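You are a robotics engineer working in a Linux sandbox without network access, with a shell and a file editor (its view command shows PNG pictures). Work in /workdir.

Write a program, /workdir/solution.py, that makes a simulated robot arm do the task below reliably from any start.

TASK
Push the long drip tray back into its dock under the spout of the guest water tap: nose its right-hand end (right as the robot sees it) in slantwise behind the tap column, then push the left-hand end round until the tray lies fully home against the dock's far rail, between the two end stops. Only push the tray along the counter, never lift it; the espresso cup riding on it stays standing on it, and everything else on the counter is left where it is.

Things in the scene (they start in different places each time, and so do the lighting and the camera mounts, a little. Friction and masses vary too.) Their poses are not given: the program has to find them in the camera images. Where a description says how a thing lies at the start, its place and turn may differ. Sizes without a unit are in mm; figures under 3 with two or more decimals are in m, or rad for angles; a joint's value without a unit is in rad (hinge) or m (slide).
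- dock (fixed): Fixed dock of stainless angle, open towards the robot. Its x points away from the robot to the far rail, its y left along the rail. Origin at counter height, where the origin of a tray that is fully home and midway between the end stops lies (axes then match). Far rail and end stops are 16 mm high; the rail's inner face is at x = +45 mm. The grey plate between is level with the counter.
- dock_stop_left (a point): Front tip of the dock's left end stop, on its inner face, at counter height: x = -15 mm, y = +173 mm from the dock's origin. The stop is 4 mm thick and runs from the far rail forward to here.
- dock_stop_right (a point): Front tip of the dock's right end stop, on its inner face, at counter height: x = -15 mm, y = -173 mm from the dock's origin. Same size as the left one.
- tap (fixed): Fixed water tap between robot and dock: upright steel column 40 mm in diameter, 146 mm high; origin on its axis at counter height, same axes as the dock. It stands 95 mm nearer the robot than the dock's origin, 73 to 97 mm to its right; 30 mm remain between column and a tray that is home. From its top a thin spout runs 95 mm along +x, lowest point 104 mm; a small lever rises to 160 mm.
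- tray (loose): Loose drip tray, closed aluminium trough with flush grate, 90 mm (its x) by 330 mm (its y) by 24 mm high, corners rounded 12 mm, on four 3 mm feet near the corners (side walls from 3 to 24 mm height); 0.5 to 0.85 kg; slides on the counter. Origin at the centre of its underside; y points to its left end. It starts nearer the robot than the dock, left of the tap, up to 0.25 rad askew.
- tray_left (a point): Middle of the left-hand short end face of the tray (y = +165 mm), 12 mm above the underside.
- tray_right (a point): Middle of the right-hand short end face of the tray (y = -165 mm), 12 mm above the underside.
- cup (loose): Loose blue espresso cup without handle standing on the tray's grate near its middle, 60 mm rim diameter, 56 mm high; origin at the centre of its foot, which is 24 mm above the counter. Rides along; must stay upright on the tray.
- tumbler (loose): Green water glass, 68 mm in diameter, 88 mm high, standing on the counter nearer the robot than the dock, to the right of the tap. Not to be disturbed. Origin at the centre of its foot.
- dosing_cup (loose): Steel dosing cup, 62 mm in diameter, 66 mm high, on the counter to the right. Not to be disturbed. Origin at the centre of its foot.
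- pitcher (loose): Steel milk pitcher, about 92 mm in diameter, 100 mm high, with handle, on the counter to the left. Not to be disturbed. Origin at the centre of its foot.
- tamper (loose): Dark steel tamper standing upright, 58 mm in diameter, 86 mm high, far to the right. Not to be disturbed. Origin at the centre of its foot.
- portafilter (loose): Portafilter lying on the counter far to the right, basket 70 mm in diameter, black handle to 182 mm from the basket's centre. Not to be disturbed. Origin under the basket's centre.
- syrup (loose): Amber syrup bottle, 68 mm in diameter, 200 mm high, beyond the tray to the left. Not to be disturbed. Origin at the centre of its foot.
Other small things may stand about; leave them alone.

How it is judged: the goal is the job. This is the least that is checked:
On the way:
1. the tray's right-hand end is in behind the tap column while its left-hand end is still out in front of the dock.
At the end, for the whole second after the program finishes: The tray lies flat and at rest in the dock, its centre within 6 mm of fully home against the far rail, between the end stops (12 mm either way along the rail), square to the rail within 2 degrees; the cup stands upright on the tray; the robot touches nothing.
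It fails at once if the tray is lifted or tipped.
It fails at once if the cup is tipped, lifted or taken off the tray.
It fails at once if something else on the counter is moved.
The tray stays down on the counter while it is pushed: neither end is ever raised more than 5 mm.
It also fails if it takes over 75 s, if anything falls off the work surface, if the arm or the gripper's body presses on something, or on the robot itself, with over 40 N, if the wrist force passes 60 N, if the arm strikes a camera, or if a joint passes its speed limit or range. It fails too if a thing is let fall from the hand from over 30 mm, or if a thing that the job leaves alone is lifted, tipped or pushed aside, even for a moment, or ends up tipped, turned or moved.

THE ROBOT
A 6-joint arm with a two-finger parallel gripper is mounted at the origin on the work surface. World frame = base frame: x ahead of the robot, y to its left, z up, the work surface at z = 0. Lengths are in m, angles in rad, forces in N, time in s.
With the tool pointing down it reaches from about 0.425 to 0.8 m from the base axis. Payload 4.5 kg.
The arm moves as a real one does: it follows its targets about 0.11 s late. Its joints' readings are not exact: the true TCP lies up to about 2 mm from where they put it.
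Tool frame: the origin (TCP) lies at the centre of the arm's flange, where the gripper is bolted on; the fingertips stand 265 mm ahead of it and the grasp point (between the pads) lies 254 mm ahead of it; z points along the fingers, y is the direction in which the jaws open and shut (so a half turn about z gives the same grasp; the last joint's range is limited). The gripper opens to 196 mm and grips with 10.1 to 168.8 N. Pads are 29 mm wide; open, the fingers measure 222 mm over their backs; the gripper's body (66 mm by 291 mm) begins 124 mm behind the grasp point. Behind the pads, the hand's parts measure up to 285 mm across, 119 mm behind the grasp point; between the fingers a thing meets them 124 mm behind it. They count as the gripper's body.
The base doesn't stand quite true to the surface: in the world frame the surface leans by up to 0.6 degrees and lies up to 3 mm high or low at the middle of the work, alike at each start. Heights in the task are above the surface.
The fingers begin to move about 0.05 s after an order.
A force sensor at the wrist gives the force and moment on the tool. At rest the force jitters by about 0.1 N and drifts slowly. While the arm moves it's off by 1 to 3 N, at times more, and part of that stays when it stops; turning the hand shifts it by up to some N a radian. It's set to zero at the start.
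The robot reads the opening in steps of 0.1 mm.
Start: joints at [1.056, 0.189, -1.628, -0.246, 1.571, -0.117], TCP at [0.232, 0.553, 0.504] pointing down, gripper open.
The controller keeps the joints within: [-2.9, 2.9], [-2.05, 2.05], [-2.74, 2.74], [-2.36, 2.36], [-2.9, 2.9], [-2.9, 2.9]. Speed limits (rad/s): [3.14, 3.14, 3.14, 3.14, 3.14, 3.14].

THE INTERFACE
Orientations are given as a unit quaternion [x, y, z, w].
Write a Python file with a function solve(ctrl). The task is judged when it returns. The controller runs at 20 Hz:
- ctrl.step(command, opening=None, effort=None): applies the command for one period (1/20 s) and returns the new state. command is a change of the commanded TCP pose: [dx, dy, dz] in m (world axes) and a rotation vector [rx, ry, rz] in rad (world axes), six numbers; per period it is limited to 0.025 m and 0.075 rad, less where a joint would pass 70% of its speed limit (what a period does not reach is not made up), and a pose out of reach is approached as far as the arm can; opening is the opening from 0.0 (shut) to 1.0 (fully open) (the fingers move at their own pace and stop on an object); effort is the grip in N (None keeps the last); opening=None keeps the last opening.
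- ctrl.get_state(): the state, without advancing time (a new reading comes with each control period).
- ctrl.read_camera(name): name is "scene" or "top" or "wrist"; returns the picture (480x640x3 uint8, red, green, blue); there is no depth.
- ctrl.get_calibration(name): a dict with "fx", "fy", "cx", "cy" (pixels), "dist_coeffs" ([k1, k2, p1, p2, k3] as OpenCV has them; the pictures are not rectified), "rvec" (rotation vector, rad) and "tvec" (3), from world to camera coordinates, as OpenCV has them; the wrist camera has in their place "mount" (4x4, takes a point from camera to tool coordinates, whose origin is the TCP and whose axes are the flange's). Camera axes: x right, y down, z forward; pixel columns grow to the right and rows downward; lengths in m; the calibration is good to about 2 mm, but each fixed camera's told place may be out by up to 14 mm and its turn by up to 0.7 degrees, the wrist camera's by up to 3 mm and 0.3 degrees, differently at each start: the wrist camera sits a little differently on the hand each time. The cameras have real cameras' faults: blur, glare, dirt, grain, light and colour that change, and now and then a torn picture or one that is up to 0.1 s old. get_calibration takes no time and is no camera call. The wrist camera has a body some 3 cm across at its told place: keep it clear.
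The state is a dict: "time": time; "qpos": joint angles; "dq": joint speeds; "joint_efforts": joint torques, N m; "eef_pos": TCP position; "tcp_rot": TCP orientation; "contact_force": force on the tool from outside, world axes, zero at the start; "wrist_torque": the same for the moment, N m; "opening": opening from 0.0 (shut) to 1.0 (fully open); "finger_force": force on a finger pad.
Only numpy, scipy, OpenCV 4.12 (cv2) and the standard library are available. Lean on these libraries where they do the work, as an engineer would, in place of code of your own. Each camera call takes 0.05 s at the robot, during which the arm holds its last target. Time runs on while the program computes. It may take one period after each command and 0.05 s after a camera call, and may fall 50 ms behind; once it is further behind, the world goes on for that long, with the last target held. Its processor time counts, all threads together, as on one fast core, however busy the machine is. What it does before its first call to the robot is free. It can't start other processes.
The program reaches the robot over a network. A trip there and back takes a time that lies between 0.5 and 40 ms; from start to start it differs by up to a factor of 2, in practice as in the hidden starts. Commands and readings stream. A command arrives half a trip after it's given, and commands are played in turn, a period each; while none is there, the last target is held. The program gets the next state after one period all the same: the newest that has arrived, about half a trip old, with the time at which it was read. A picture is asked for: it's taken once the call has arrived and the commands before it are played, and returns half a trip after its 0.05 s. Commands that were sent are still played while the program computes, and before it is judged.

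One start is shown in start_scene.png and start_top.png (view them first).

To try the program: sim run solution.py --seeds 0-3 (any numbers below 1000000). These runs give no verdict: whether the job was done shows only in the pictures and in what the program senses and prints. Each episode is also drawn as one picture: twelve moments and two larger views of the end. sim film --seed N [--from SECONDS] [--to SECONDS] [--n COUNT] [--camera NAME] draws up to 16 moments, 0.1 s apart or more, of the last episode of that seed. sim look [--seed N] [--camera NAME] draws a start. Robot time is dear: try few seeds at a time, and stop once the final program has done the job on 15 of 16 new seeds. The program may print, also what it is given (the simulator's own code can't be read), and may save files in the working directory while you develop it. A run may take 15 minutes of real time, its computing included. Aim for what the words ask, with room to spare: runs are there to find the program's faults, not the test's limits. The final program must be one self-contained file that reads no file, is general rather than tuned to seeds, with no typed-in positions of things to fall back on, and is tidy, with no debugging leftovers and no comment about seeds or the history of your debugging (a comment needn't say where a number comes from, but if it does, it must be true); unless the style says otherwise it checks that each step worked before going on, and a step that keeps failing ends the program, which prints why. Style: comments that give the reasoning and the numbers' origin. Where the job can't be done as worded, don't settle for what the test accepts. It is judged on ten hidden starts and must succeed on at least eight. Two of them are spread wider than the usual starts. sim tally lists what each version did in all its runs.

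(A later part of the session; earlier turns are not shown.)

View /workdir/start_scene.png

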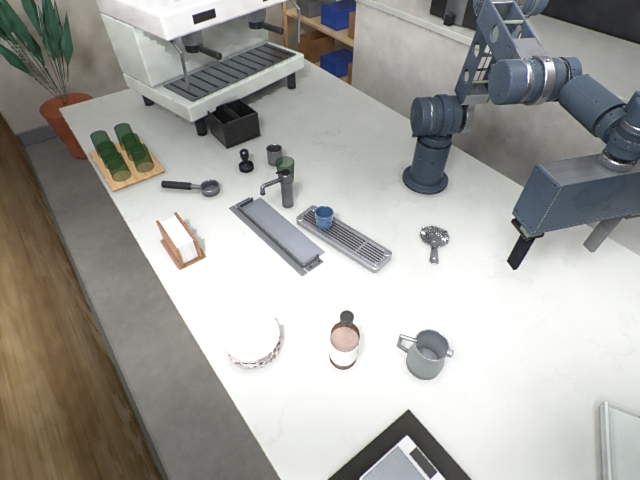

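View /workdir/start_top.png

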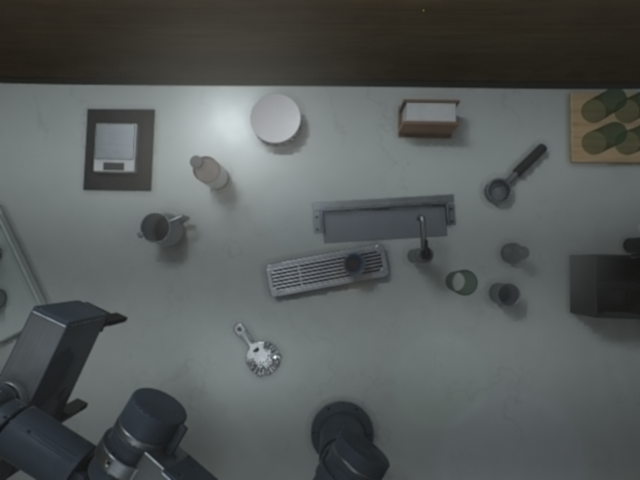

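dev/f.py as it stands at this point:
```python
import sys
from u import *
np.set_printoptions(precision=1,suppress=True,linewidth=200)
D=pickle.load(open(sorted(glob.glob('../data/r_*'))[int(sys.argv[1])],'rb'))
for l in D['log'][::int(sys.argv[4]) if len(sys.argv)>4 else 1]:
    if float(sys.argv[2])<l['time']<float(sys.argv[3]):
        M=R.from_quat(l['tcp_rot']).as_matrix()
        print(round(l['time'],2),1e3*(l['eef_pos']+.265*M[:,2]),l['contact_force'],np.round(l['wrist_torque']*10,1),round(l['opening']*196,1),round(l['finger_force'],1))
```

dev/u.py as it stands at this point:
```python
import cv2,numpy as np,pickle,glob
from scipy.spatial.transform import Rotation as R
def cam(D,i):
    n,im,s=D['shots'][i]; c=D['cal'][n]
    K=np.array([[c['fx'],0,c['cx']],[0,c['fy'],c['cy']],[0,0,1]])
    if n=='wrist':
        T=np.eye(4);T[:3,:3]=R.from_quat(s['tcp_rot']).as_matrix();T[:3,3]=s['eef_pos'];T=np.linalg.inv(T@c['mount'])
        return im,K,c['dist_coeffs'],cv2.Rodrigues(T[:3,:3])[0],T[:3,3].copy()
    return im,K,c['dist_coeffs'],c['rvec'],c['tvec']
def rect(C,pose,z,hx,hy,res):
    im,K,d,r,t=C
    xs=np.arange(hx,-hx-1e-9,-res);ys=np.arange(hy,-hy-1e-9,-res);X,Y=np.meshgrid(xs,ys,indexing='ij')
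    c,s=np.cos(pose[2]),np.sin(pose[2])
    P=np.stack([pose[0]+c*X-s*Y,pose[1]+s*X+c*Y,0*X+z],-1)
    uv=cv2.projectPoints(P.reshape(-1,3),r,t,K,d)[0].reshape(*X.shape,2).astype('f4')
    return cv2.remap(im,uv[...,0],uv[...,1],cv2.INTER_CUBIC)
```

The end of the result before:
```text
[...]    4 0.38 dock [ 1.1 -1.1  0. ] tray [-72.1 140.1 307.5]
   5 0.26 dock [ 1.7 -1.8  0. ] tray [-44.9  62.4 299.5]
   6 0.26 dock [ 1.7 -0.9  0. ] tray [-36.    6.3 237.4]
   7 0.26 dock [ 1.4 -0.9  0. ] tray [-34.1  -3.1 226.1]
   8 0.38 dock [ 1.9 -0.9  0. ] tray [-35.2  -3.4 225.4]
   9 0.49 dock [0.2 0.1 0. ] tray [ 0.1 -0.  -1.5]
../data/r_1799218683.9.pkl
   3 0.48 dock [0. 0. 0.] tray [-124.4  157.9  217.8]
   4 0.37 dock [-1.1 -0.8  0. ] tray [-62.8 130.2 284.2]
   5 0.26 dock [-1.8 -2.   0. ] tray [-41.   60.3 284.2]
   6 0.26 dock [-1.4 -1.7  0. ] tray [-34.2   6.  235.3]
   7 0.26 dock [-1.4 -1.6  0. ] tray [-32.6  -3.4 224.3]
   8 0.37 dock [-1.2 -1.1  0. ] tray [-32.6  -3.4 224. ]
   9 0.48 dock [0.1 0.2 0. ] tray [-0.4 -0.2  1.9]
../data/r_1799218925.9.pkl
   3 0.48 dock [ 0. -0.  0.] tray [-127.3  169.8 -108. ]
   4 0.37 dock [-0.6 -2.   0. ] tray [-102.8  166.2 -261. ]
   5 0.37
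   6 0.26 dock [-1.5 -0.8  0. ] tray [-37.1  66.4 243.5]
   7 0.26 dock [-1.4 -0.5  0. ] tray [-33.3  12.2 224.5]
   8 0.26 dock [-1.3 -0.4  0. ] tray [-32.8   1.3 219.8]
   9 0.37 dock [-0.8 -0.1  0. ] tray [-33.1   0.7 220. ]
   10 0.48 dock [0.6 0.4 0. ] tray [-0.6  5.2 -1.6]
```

```bash
cd /workdir; awk 'length>100' solution.py; sim run solution.py --seeds 1000-1005
```

```text
seed 1000: ran (49.83 s, 0.46 s of it while the program computed)
  peaks (forces smoothed over 0.04 s; joint_speed as a share of its limit): {'wrist_N': 14.17, 'joint_speed': 0.34}
  printed:
    tray starts at x -122.9 mm, y 162.5 mm, 10.0 deg
    after aim: tray at x -60.4 mm, y 133.7 mm, 15.1 deg
    after slide: tray at x -32.4 mm, y -3.7 mm, 12.6 deg
    after swing: tray at x -0.1 mm, y 0.8 mm, -0.0 deg
    done: the tray is home
seed 1001: ran (52.23 s, 0.74 s of it while the program computed)
  peaks (forces smoothed over 0.04 s; joint_speed as a share of its limit): {'wrist_N': 12.91, 'joint_speed': 0.35}
  printed:
    tray starts at x -136.0 mm, y 148.6 mm, -5.5 deg
    after aim: tray at x -65.7 mm, y 120.8 mm, 14.2 deg
    after slide: tray at x -31.7 mm, y -4.2 mm, 12.3 deg
    after swing: tray at x -2.1 mm, y -2.0 mm, -0.1 deg
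    done: the tray is home
seed 1002: ran (51.78 s, 0.65 s of it while the program computed)
  peaks (forces smoothed over 0.04 s; joint_speed as a share of its limit): {'wrist_N': 14.32, 'joint_speed': 0.35}
  printed:
    tray starts at x -135.1 mm, y 171.9 mm, 12.8 deg
    after aim: tray at x -73.3 mm, y 144.7 mm, 18.3 deg
    after slide: tray at x -35.3 mm, y -3.7 mm, 12.6 deg
    after swing: tray at x -1.9 mm, y -1.5 mm, -0.2 deg
    done: the tray is home
seed 1003: ran (52.23 s, 0.6 s of it while the program computed)
  peaks (forces smoothed over 0.04 s; joint_speed as a share of its limit): {'wrist_N': 12.57, 'joint_speed': 0.36}
  printed:
    tray starts at x -126.2 mm, y 176.5 mm, -3.6 deg
    after aim: tray at x -61.3 mm, y 149.0 mm, 13.8 deg
    after slide: tray at x -32.7 mm, y -3.5 mm, 12.6 deg
    after swing: tray at x -0.3 mm, y 0.2 mm, -0.1 deg
    done: the tray is home
seed 1004: ran (58.17 s, 0.54 s of it while the program computed)
  peaks (forces smoothed over 0.04 s; joint_speed as a share of its limit): {'wrist_N': 22.17, 'joint_speed': 0.36}
  printed:
    tray starts at x -127.4 mm, y 153.7 mm, 6.2 deg
    after aim: tray at x -66.3 mm, y 127.1 mm, 15.0 deg
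    after slide: tray at x -33.5 mm, y -3.9 mm, 12.3 deg
    after swing: tray at x -0.4 mm, y -1.3 mm, -0.1 deg
    done: the tray is home
seed 1005: ran (49.92 s, 0.59 s of it while the program computed)
  peaks (forces smoothed over 0.04 s; joint_speed as a share of its limit): {'wrist_N': 13.43, 'joint_speed': 0.35}
  printed:
    tray starts at x -128.3 mm, y 167.6 mm, 12.9 deg
    after aim: tray at x -65.0 mm, y 140.4 mm, 17.0 deg
    after slide: tray at x -32.7 mm, y -3.2 mm, 12.5 deg
    after swing: tray at x -0.4 mm, y -0.5 mm, -0.0 deg
    done: the tray is home
seed 1000 drawn, picture: /workdir/pics/film_19_1000.png
seed 1001 drawn, picture: /workdir/pics/film_19_1001.png
seed 1002 drawn, picture: /workdir/pics/film_19_1002.png
seed 1003 drawn, picture: /workdir/pics/film_19_1003.png
seed 1004 drawn, picture: /workdir/pics/film_19_1004.png
seed 1005 drawn, picture: /workdir/pics/film_19_1005.png
6 run
```

```bash
cd /workdir; sim run dev/rec.py --seeds 1004 | cut -c1-150; sim run dev/rec.py --seeds 1001 | cut -c1-150
```

View /workdir/pics/film_19_1004.png

```text
seed 1004: ran (66.89 s, 0.91 s of it while the program computed)
  peaks (forces smoothed over 0.04 s; joint_speed as a share of its limit): {'wrist_N': 15.82, 'joint_speed': 0.36}
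  printed:
      dock [ 0.5841 -0.1305 -0.04  ] [ 0.5875 -0.1093 -0.0298] 0.005 3
      t=5.8 look True exp [-0.1282  0.1543  0.1   ] got [-0.1274  0.1536  0.1074] hand [-0.08   -0.1353 -0.1184] dock [ 0.5877 -0.1095 -0.0298] col 0.
    tray starts at x -127.4 mm, y 153.6 mm, 6.2 deg
      t=21.3 push False F med/max 3.5 13.0 Fz -2.9 0.1 11.1 dz -0.9 q3 -2.629
      t=23.3 look True exp [-0.0761  0.1304  0.2252] got [-0.0816  0.1353  0.2273] hand [-0.0647  0.0248 -0.0019] dock [ 0.589  -0.1104 -0.0298] col 0
    after aim: tray at x -81.6 mm, y 135.3 mm, 13.0 deg
      t=30.5 push True F med/max 0.6 6.1 Fz -0.8 0.0 2.1 dz 0.3 q3 -2.506
      t=32.5 look True exp [-0.0605  0.1053  0.2605] got [-0.07    0.1277  0.2627] hand [-0.0648  0.0056 -0.0028] dock [ 0.5888 -0.1101 -0.0298] col 0
    after aim: tray at x -70.0 mm, y 127.7 mm, 15.0 deg
      t=41.7 push True F med/max 4.0 8.3 Fz -2.4 0.1 3.8 dz -0.8 q3 -2.384
      t=42.0 look True exp [-0.0495  0.0557  0.2393] got [-0.0428  0.06    0.2854] hand [-0.0356  0.1782 -0.0462] dock [ 0.5888 -0.1111 -0.0298] col 0
      t=44.3 push True F med/max 6.4 10.2 Fz -0.8 0.6 3.8 dz -1.0 q3 -2.382
      t=44.6 look True exp [-0.0341  0.006   0.2299] got [-0.0351  0.005   0.2278] hand [-0.0354  0.1783 -0.044 ] dock [ 0.5893 -0.1104 -0.0298] col 0
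      t=46.6 push True F med/max 5.6 6.7 Fz -0.4 0.1 0.8 dz -1.0 q3 -2.361
      t=46.9 look True exp [-0.0326 -0.0036  0.22  ] got [-0.0332 -0.0039  0.2155] hand [-0.0354  0.1782 -0.0396] dock [ 0.5892 -0.1103 -0.0298] col 0
      t=48.9 look True exp [-0.0332 -0.0039  0.2155] got [-0.0335 -0.0041  0.2149] hand [-0.0359  0.1873 -0.0384] dock [ 0.5889 -0.1103 -0.0298] col 0
    after slide: tray at x -33.5 mm, y -4.1 mm, 12.3 deg
      t=58.9 push True F med/max 2.8 14.1 Fz -2.4 -0.2 10.8 dz 0.2 q3 -2.411
      t=61.4 push False F med/max 4.7 11.6 Fz 0.0 0.7 6.7 dz -0.3 q3 -2.256
      t=65.4 look True exp [ 0.0034 -0.0006  0.0075] got [-0.0004 -0.0026 -0.0016] hand [-0.1078  0.0306  0.0021] dock [ 0.5875 -0.1084 -0.0298] col 0
    after swing: tray at x -0.4 mm, y -2.6 mm, -0.1 deg
    done: the tray is home
seed 1004 drawn, picture: /workdir/pics/film_20_1004.png
1 run
seed 1001: ran (52.18 s, 0.68 s of it while the program computed)
  peaks (forces smoothed over 0.04 s; joint_speed as a share of its limit): {'wrist_N': 13.58, 'joint_speed': 0.35}
  printed:
      dock [ 0.6532 -0.0793  0.08  ] [ 0.6458 -0.0637  0.0944] 0.004023815096203837 3
      t=5.6 look True exp [-0.1423  0.1522 -0.1   ] got [-0.136   0.1486 -0.0958] hand [-0.0348 -0.1364  0.0808] dock [ 0.6458 -0.0636  0.0944] col 0.
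    tray starts at x -136.0 mm, y 148.6 mm, -5.5 deg
      t=17.1 push True F med/max 2.6 7.2 Fz -1.9 0.0 6.0 dz -0.3 q3 -2.51
      t=19.1 look True exp [-0.0605  0.1186  0.2605] got [-0.0658  0.1207  0.2487] hand [-0.0665  0.0272  0.0104] dock [ 0.6487 -0.0642  0.0944] col 0
    after aim: tray at x -65.8 mm, y 120.7 mm, 14.2 deg
      t=28.1 push True F med/max 4.1 5.8 Fz -2.9 1.3 3.4 dz -0.5 q3 -2.259
      t=28.4 look True exp [-0.0485  0.0559  0.2337] got [-0.0409  0.0577  0.2773] hand [-0.0354  0.1799 -0.0435] dock [ 0.6478 -0.0647  0.0944] col 0
      t=30.7 push True F med/max 4.1 6.2 Fz -2.0 -0.2 1.7 dz -1.2 q3 -2.247
      t=31.0 look True exp [-0.0339  0.0061  0.229 ] got [-0.0345  0.0057  0.2273] hand [-0.0357  0.1798 -0.0418] dock [ 0.6483 -0.0643  0.0944] col 0
      t=33.0 push True F med/max 4.9 6.2 Fz 0.4 0.8 2.1 dz -1.2 q3 -2.22
      t=33.3 look True exp [-0.0326 -0.0036  0.22  ] got [-0.0331 -0.0038  0.2171] hand [-0.0358  0.1797 -0.0389] dock [ 0.6484 -0.0643  0.0944] col 0
      t=35.2 look True exp [-0.0331 -0.0038  0.2171] got [-0.0318 -0.0044  0.2162] hand [-0.0359  0.1883 -0.038 ] dock [ 0.6465 -0.0642  0.0944] col 0
    after slide: tray at x -31.8 mm, y -4.4 mm, 12.4 deg
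      t=44.3 push True F med/max 0.6 6.2 Fz -1.6 -0.0 3.8 dz -0.1 q3 -2.25
      t=46.7 push False F med/max 4.0 12.5 Fz -0.1 0.4 6.4 dz -0.6 q3 -2.092
      t=50.7 look True exp [ 0.0042 -0.0009  0.0064] got [-0.0021 -0.0022 -0.0013] hand [-0.1092  0.0315  0.0018] dock [ 0.648  -0.0634  0.0944] col 0
    after swing: tray at x -2.1 mm, y -2.2 mm, -0.1 deg
    done: the tray is home
seed 1001 drawn, picture: /workdir/pics/film_21_1001.png
1 run
```

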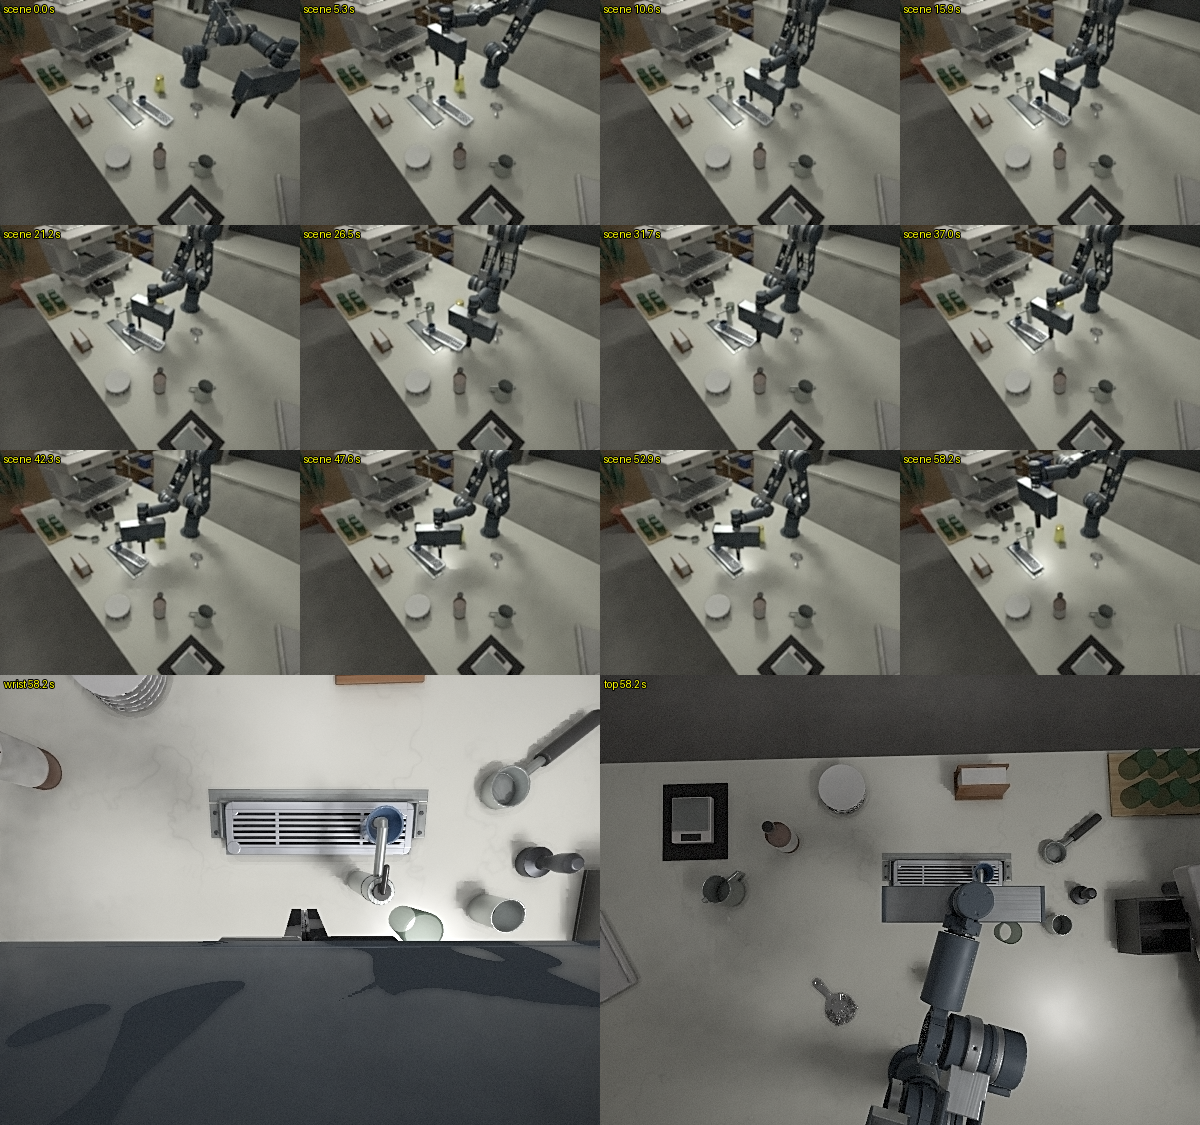

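```bash
cd /workdir/dev; python3 f.py -2 11 21.5 2; python3 -c "
from u import *
for k in (-2,-1):
  D=pickle.load(open(sorted(glob.glob('../data/r_*'))[k],'rb')); i,d,t=D['ev'][-1]
  cv2.imwrite(f'../m{-k}.png',cv2.normalize(rect(cam(D,i),d,.02,.08,.21,.0003),None,0,255,cv2.NORM_MINMAX)[:,:,::-1])"
```

View /workdir/m1.png

```text
11.06 [399.1  72.4  14.8] [ 0.   0.  -0.1] [ 0.1 -0.1 -0. ] 196.1 0.0
11.16 [399.6  72.5  14.8] [ 0.4 -0.3  0.1] [ 0.1 -0.1  0.1] 196.1 0.0
11.26 [400.1  72.6  14.8] [-0.1 -0.1 -0. ] [ 0.1 -0.2 -0. ] 196.1 0.0
11.36 [400.5  72.7  14.8] [ 0.  -0.2  0.2] [ 0.1 -0.1 -0.1] 196.1 0.0
11.46 [401.   72.7  14.8] [ 0.   0.1 -0.1] [ 0.1 -0.  -0.1] 196.1 0.0
11.56 [401.5  72.8  14.8] [0.1 0.2 0.3] [ 0.  -0.1 -0.1] 196.1 0.0
11.66 [402.   72.8  14.8] [ 0.4 -0.4  0.5] [ 0.1 -0.1 -0. ] 196.1 0.0
11.76 [402.5  72.8  14.7] [ 0.2 -0.3  0. ] [ 0.1 -0.1 -0.1] 196.1 0.0
11.86 [403.   72.9  14.7] [-0.1 -0.1  0.1] [ 0.1 -0.1 -0.1] 196.1 0.0
11.96 [403.4  72.9  14.7] [ 0.  -0.1  0.1] [ 0.1 -0.  -0. ] 196.1 0.0
12.06 [403.7  72.8  14.7] [-0.5 -0.  -0. ] [ 0.2 -0.  -0. ] 196.1 0.0
12.16 [404.1  72.6  14.7] [ 0.1 -0.3  0.2] [ 0.1 -0.1 -0. ] 196.1 0.0
12.26 [404.5  72.2  14.7] [-0.3 -0.1  0. ] [ 0.  -0.  -0.1] 196.1 0.0
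12.36 [404.9  71.9  14.7] [-0.2  0.  -0.1] [ 0.1 -0.1 -0. ] 196.1 0.0
12.46 [405.3  71.5  14.7] [-0.3 -0.1  0.1] [ 0.1 -0.1 -0. ] 196.1 0.0
12.56 [405.6  71.3  14.7] [-0.4  0.1 -0.1] [ 0.1 -0.1 -0. ] 196.1 0.0
12.66 [405.9  71.1  14.6] [-2.9  1.5  2.2] [ 1.7  7.1 -2.6] 195.9 1.3
12.76 [405.9  70.9  14.5] [-10.4   4.3   9.7] [ 2.7 25.8 -9.6] 195.9 4.8
12.86 [405.9  70.6  14.2] [-10.9   3.7   9.7] [  0.6  28.2 -10.7] 195.9 5.3
12.96 [405.8  70.5  14.2] [-10.6   4.1   9.2] [  2.5  26.9 -10.1] 195.9 5.0
13.06 [405.7  70.5  14.2] [-9.3  3.6  7.2] [ 2.9 23.2 -8.7] 195.9 4.3
13.16 [405.7  70.5  14.2] [-8.2  2.8  4.9] [ 3.4 20.3 -7.6] 195.9 3.7
13.26 [405.9  70.4  14.3] [-3.5  0.3 -1. ] [ 3.2  8.3 -3.1] 195.9 1.4
13.36 [406.8  70.   14.7] [-2.3  0.2 -2.4] [ 2.9  6.8 -2.4] 195.9 1.1
13.46 [408.   69.4  15. ] [-2.3  0.2 -2.3] [ 3.8  6.9 -2.3] 196.1 1.1
13.56 [409.5  68.6  15. ] [-2.2  0.4 -2.4] [ 4.1  6.7 -2.2] 195.9 1.0
13.66 [411.4  67.6  15.1] [-2.6  0.2 -2.7] [ 3.5  7.1 -2.4] 195.9 1.1
13.76 [413.7  66.3  15.1] [-2.5  1.5 -2.6] [ 4.5  7.9 -0.9] 196.1 1.2
13.86 [415.8  64.9  15. ] [-5.5  2.8  2.2] [ 7.1 15.2 -2. ] 195.9 2.6
13.96 [418.   63.4  15. ] [-2.6  1.3 -1.9] [ 5.2  8.2 -1.2] 195.9 1.3
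14.06 [420.2  61.9  15. ] [-4.2  2.   1.8] [ 6.7 12.7 -1.7] 195.9 2.1
14.16 [422.4  60.5  14.9] [-5.4  2.6  3.4] [ 6.9 15.7 -2.3] 195.9 2.7
14.26 [424.   59.4  15. ] [-2.5  1.3 -1.9] [ 5.9  8.  -1. ] 195.9 1.2
14.36 [425.2  58.5  14.9] [-8.2  3.8  5.3] [ 7.9 20.9 -2.8] 195.9 3.6
14.46 [426.5  57.6  14.9] [-3.1  1.9 -0.6] [ 6.   9.8 -1.5] 195.9 1.6
14.56 [427.3  57.   14.9] [-5.6  2.2  2.6] [ 8.  15.3 -1.8] 195.9 2.6
14.66 [428.3  56.4  14.9] [-5.5  2.7  3.4] [ 6.7 15.8 -2.4] 195.9 2.7
14.76 [429.   55.8  14.9] [-3.2  1.5 -1.1] [ 6.1  8.6 -0.9] 195.9 1.3
14.86 [429.5  55.5  14.8] [-9.2  3.7  7.3] [ 8.1 23.7 -2.9] 195.9 4.1
14.96 [430.2  55.   14.9] [-2.9  1.9 -1.4] [ 5.4  7.8 -1.2] 195.9 1.2
15.06 [430.5  54.8  14.9] [-6.9  3.1  4.6] [ 7.7 18.3 -2. ] 195.9 3.1
15.16 [430.9  54.5  14.8] [-4.8  2.6  1.7] [ 5.  13.3 -2.3] 195.9 2.3
15.26 [431.3  54.1  14.8] [-2.9  1.9 -1. ] [ 5.6  8.6 -0.9] 195.9 1.3
15.36 [431.4  54.   14.7] [-10.3   3.7   8.3] [ 5.4 25.8 -3.6] 195.9 4.6
15.46 [431.8  53.8  14.8] [-2.5  0.9 -1.7] [ 4.8  7.1 -1.3] 195.9 1.1
15.56 [431.9  53.6  14.8] [-6.1  2.4  3.2] [ 6.6 15.7 -2.1] 195.9 2.7
15.66 [432.3  53.4  14.7] [-4.4  2.   0.7] [ 3.4 12.3 -2.1] 195.9 2.1
15.76 [432.7  53.1  14.8] [-3.2  1.3 -1.5] [ 5.   8.5 -1. ] 195.9 1.3
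15.86 [432.9  53.   14.7] [-11.7   4.3  10.7] [ 7.8 29.9 -3.6] 195.9 5.3
15.96 [433.6  52.6  14.8] [-2.9  0.7 -1.7] [ 4.5  8.1 -1.3] 195.9 1.3
16.06 [433.8  52.4  14.8] [-7.   2.4  3.9] [ 6.9 17.8 -2.2] 195.9 3.0
16.16 [434.2  52.2  14.7] [-4.8  1.8  1.3] [ 3.6 13.3 -2.3] 195.9 2.3
16.26 [434.6  51.9  14.8] [-3.   1.3 -1.7] [ 5.2  8.  -1.2] 195.9 1.2
16.36 [434.8  51.7  14.6] [-10.3   3.2   8.6] [ 4.7 26.7 -3.9] 195.9 4.8
16.46 [435.1  51.5  14.7] [-2.7  0.8 -2.3] [ 4.   7.3 -1.3] 195.9 1.1
16.56 [435.3  51.4  14.7] [-5.5  2.1  2.9] [ 6.2 15.6 -2.2] 195.9 2.7
16.66 [435.6  51.2  14.6] [-6.4  2.2  2.7] [ 3.5 16.2 -2.8] 195.9 2.8
16.76 [436.1  50.9  14.7] [-2.6  1.3 -2.2] [ 4.2  7.9 -0.8] 195.9 1.2
16.86 [436.3  50.7  14.5] [-10.8   3.    9.6] [ 4.7 28.6 -3.7] 195.9 5.1
16.96 [436.9  50.4  14.6] [-2.4  0.8 -2.3] [ 3.7  7.5 -1. ] 195.9 1.2
17.06 [437.1  50.2  14.6] [-7.4  2.7  5.1] [ 6.8 20.4 -2. ] 195.9 3.5
17.16 [437.4  50.   14.5] [-5.   1.8  0.9] [ 2.9 13.3 -2.2] 195.9 2.3
17.26 [437.9  49.7  14.6] [-3.   1.2 -2.3] [ 3.9  8.4 -0.8] 195.9 1.3
17.36 [438.   49.6  14.4] [-10.5   3.1   8.6] [ 5.1 27.4 -3.5] 195.9 4.8
17.46 [438.7  49.2  14.6] [-2.5  0.9 -2.2] [ 3.5  7.6 -1. ] 195.9 1.2
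17.56 [438.9  49.1  14.5] [-7.4  3.1  5.4] [ 6.8 20.6 -2.2] 195.9 3.6
17.66 [439.2  48.8  14.4] [-5.   1.8  1.1] [ 2.9 13.5 -2.3] 195.9 2.3
17.76 [439.6  48.6  14.5] [-2.5  1.1 -1.6] [ 4.6  8.  -1.1] 195.9 1.2
17.86 [439.7  48.5  14.3] [-11.6   3.3  10.4] [ 4.3 31.2 -4. ] 195.9 5.6
17.96 [440.1  48.2  14.5] [-2.3  0.5 -2.3] [ 3.4  7.6 -1.2] 195.9 1.2
18.06 [440.3  48.1  14.4] [-5.9  2.3  2.8] [ 6.1 16.2 -1.7] 195.9 2.7
18.16 [440.7  47.9  14.4] [-5.8  2.6  1.9] [ 3.7 15.1 -2.3] 195.9 2.6
18.26 [441.2  47.6  14.5] [-2.9  1.6 -1.4] [ 5.   7.8 -1.1] 195.9 1.2
18.36 [441.3  47.4  14.3] [-12.6   3.2  10.3] [ 4.9 31.6 -4.1] 195.9 5.6
18.46 [441.8  47.2  14.4] [-2.9  0.9 -2.3] [ 3.6  7.5 -1.3] 195.9 1.2
18.56 [442.   47.   14.4] [-6.7  2.7  3.3] [ 6.  17.4 -2. ] 195.9 3.0
18.66 [442.4  46.8  14.4] [-5.9  2.5  1.9] [ 3.6 14.8 -2.3] 195.9 2.5
18.76 [442.8  46.5  14.4] [-2.9  1.5 -1.9] [ 5.   7.9 -1.2] 195.9 1.2
18.86 [443.   46.4  14.2] [-11.8   3.2  10.3] [ 4.4 31.2 -4.1] 195.9 5.6
18.96 [443.4  46.1  14.3] [-2.3  0.8 -2.4] [ 3.5  7.5 -1.3] 195.9 1.2
19.06 [443.6  46.   14.3] [-7.8  2.6  4.7] [ 6.3 19.9 -2. ] 195.9 3.4
19.16 [444.   45.7  14.2] [-5.   1.8  0.9] [ 3.  13.4 -2.3] 195.9 2.3
19.26 [444.5  45.5  14.3] [-2.8  0.9 -1.8] [ 4.8  8.2 -1.1] 195.9 1.2
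19.36 [444.6  45.3  14.2] [-10.5   2.5   8.4] [ 4.7 26.9 -3.6] 195.9 4.7
19.46 [445.2  45.   14.3] [-2.7  0.4 -1.5] [ 3.6  7.8 -1.3] 195.9 1.2
19.56 [445.5  44.8  14.2] [-6.2  2.2  3.7] [ 6.4 16.6 -2.1] 195.9 2.8
19.66 [445.9  44.6  14.2] [-5.   2.2  2. ] [ 4.1 14.  -2.3] 195.9 2.4
19.76 [446.3  44.3  14.3] [-2.8  1.9 -1.3] [ 5.3  8.7 -1.1] 195.9 1.3
19.86 [446.5  44.2  14.1] [-10.2   3.1   8.2] [ 4.6 26.2 -3.4] 195.9 4.6
19.96 [446.8  44.   14.2] [-2.6  0.9 -2. ] [ 4.5  7.8 -1.4] 195.9 1.2
20.06 [447.   43.8  14.2] [-5.7  2.1  2.3] [ 6.4 15.3 -2. ] 195.9 2.5
20.16 [447.4  43.6  14.2] [-5.   1.8  0.6] [ 4.5 12.7 -2. ] 195.9 2.1
20.26 [447.8  43.3  14.2] [-2.9  1.5 -1.9] [ 5.3  8.4 -0.9] 195.9 1.2
20.36 [448.   43.1  14.1] [-9.8  2.7  7.4] [ 5.3 25.3 -3.3] 195.9 4.4
20.46 [448.6  42.8  14.2] [-2.4  0.9 -2. ] [ 4.3  7.6 -1.2] 195.9 1.2
20.56 [448.8  42.6  14.1] [-7.8  2.8  5.5] [ 7.  20.6 -2.1] 195.9 3.5
20.66 [449.2  42.4  14. ] [-4.6  1.4  0.6] [ 3.1 12.2 -2. ] 195.9 2.0
20.76 [449.5  42.2  14.1] [-2.7  1.3 -1.7] [ 4.9  7.9 -1.2] 195.9 1.2
20.86 [449.7  42.   14. ] [-11.3   3.7  10.2] [ 7.3 29.2 -3.4] 195.9 5.1
20.96 [450.3  41.7  14.1] [-2.8  1.2 -1.9] [ 4.4  7.6 -1.3] 195.9 1.2
21.06 [450.5  41.5  14.1] [-6.8  2.7  3.9] [ 6.9 18.  -1.9] 195.9 3.0
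21.16 [451.   41.2  14. ] [-4.8  1.9  1. ] [ 4.3 12.7 -2. ] 195.9 2.1
21.26 [451.3  41.   14.1] [-3.3  1.7 -1.2] [ 5.2  8.9 -0.9] 195.9 1.3
21.36 [451.4  40.8  14. ] [-3.4  1.9  1.2] [ 4.6  9.  -1.5] 195.9 1.4
21.46 [451.5  40.6  14. ] [-2.  1. -1.] [ 3.3  4.2 -1.1] 195.9 0.6
```

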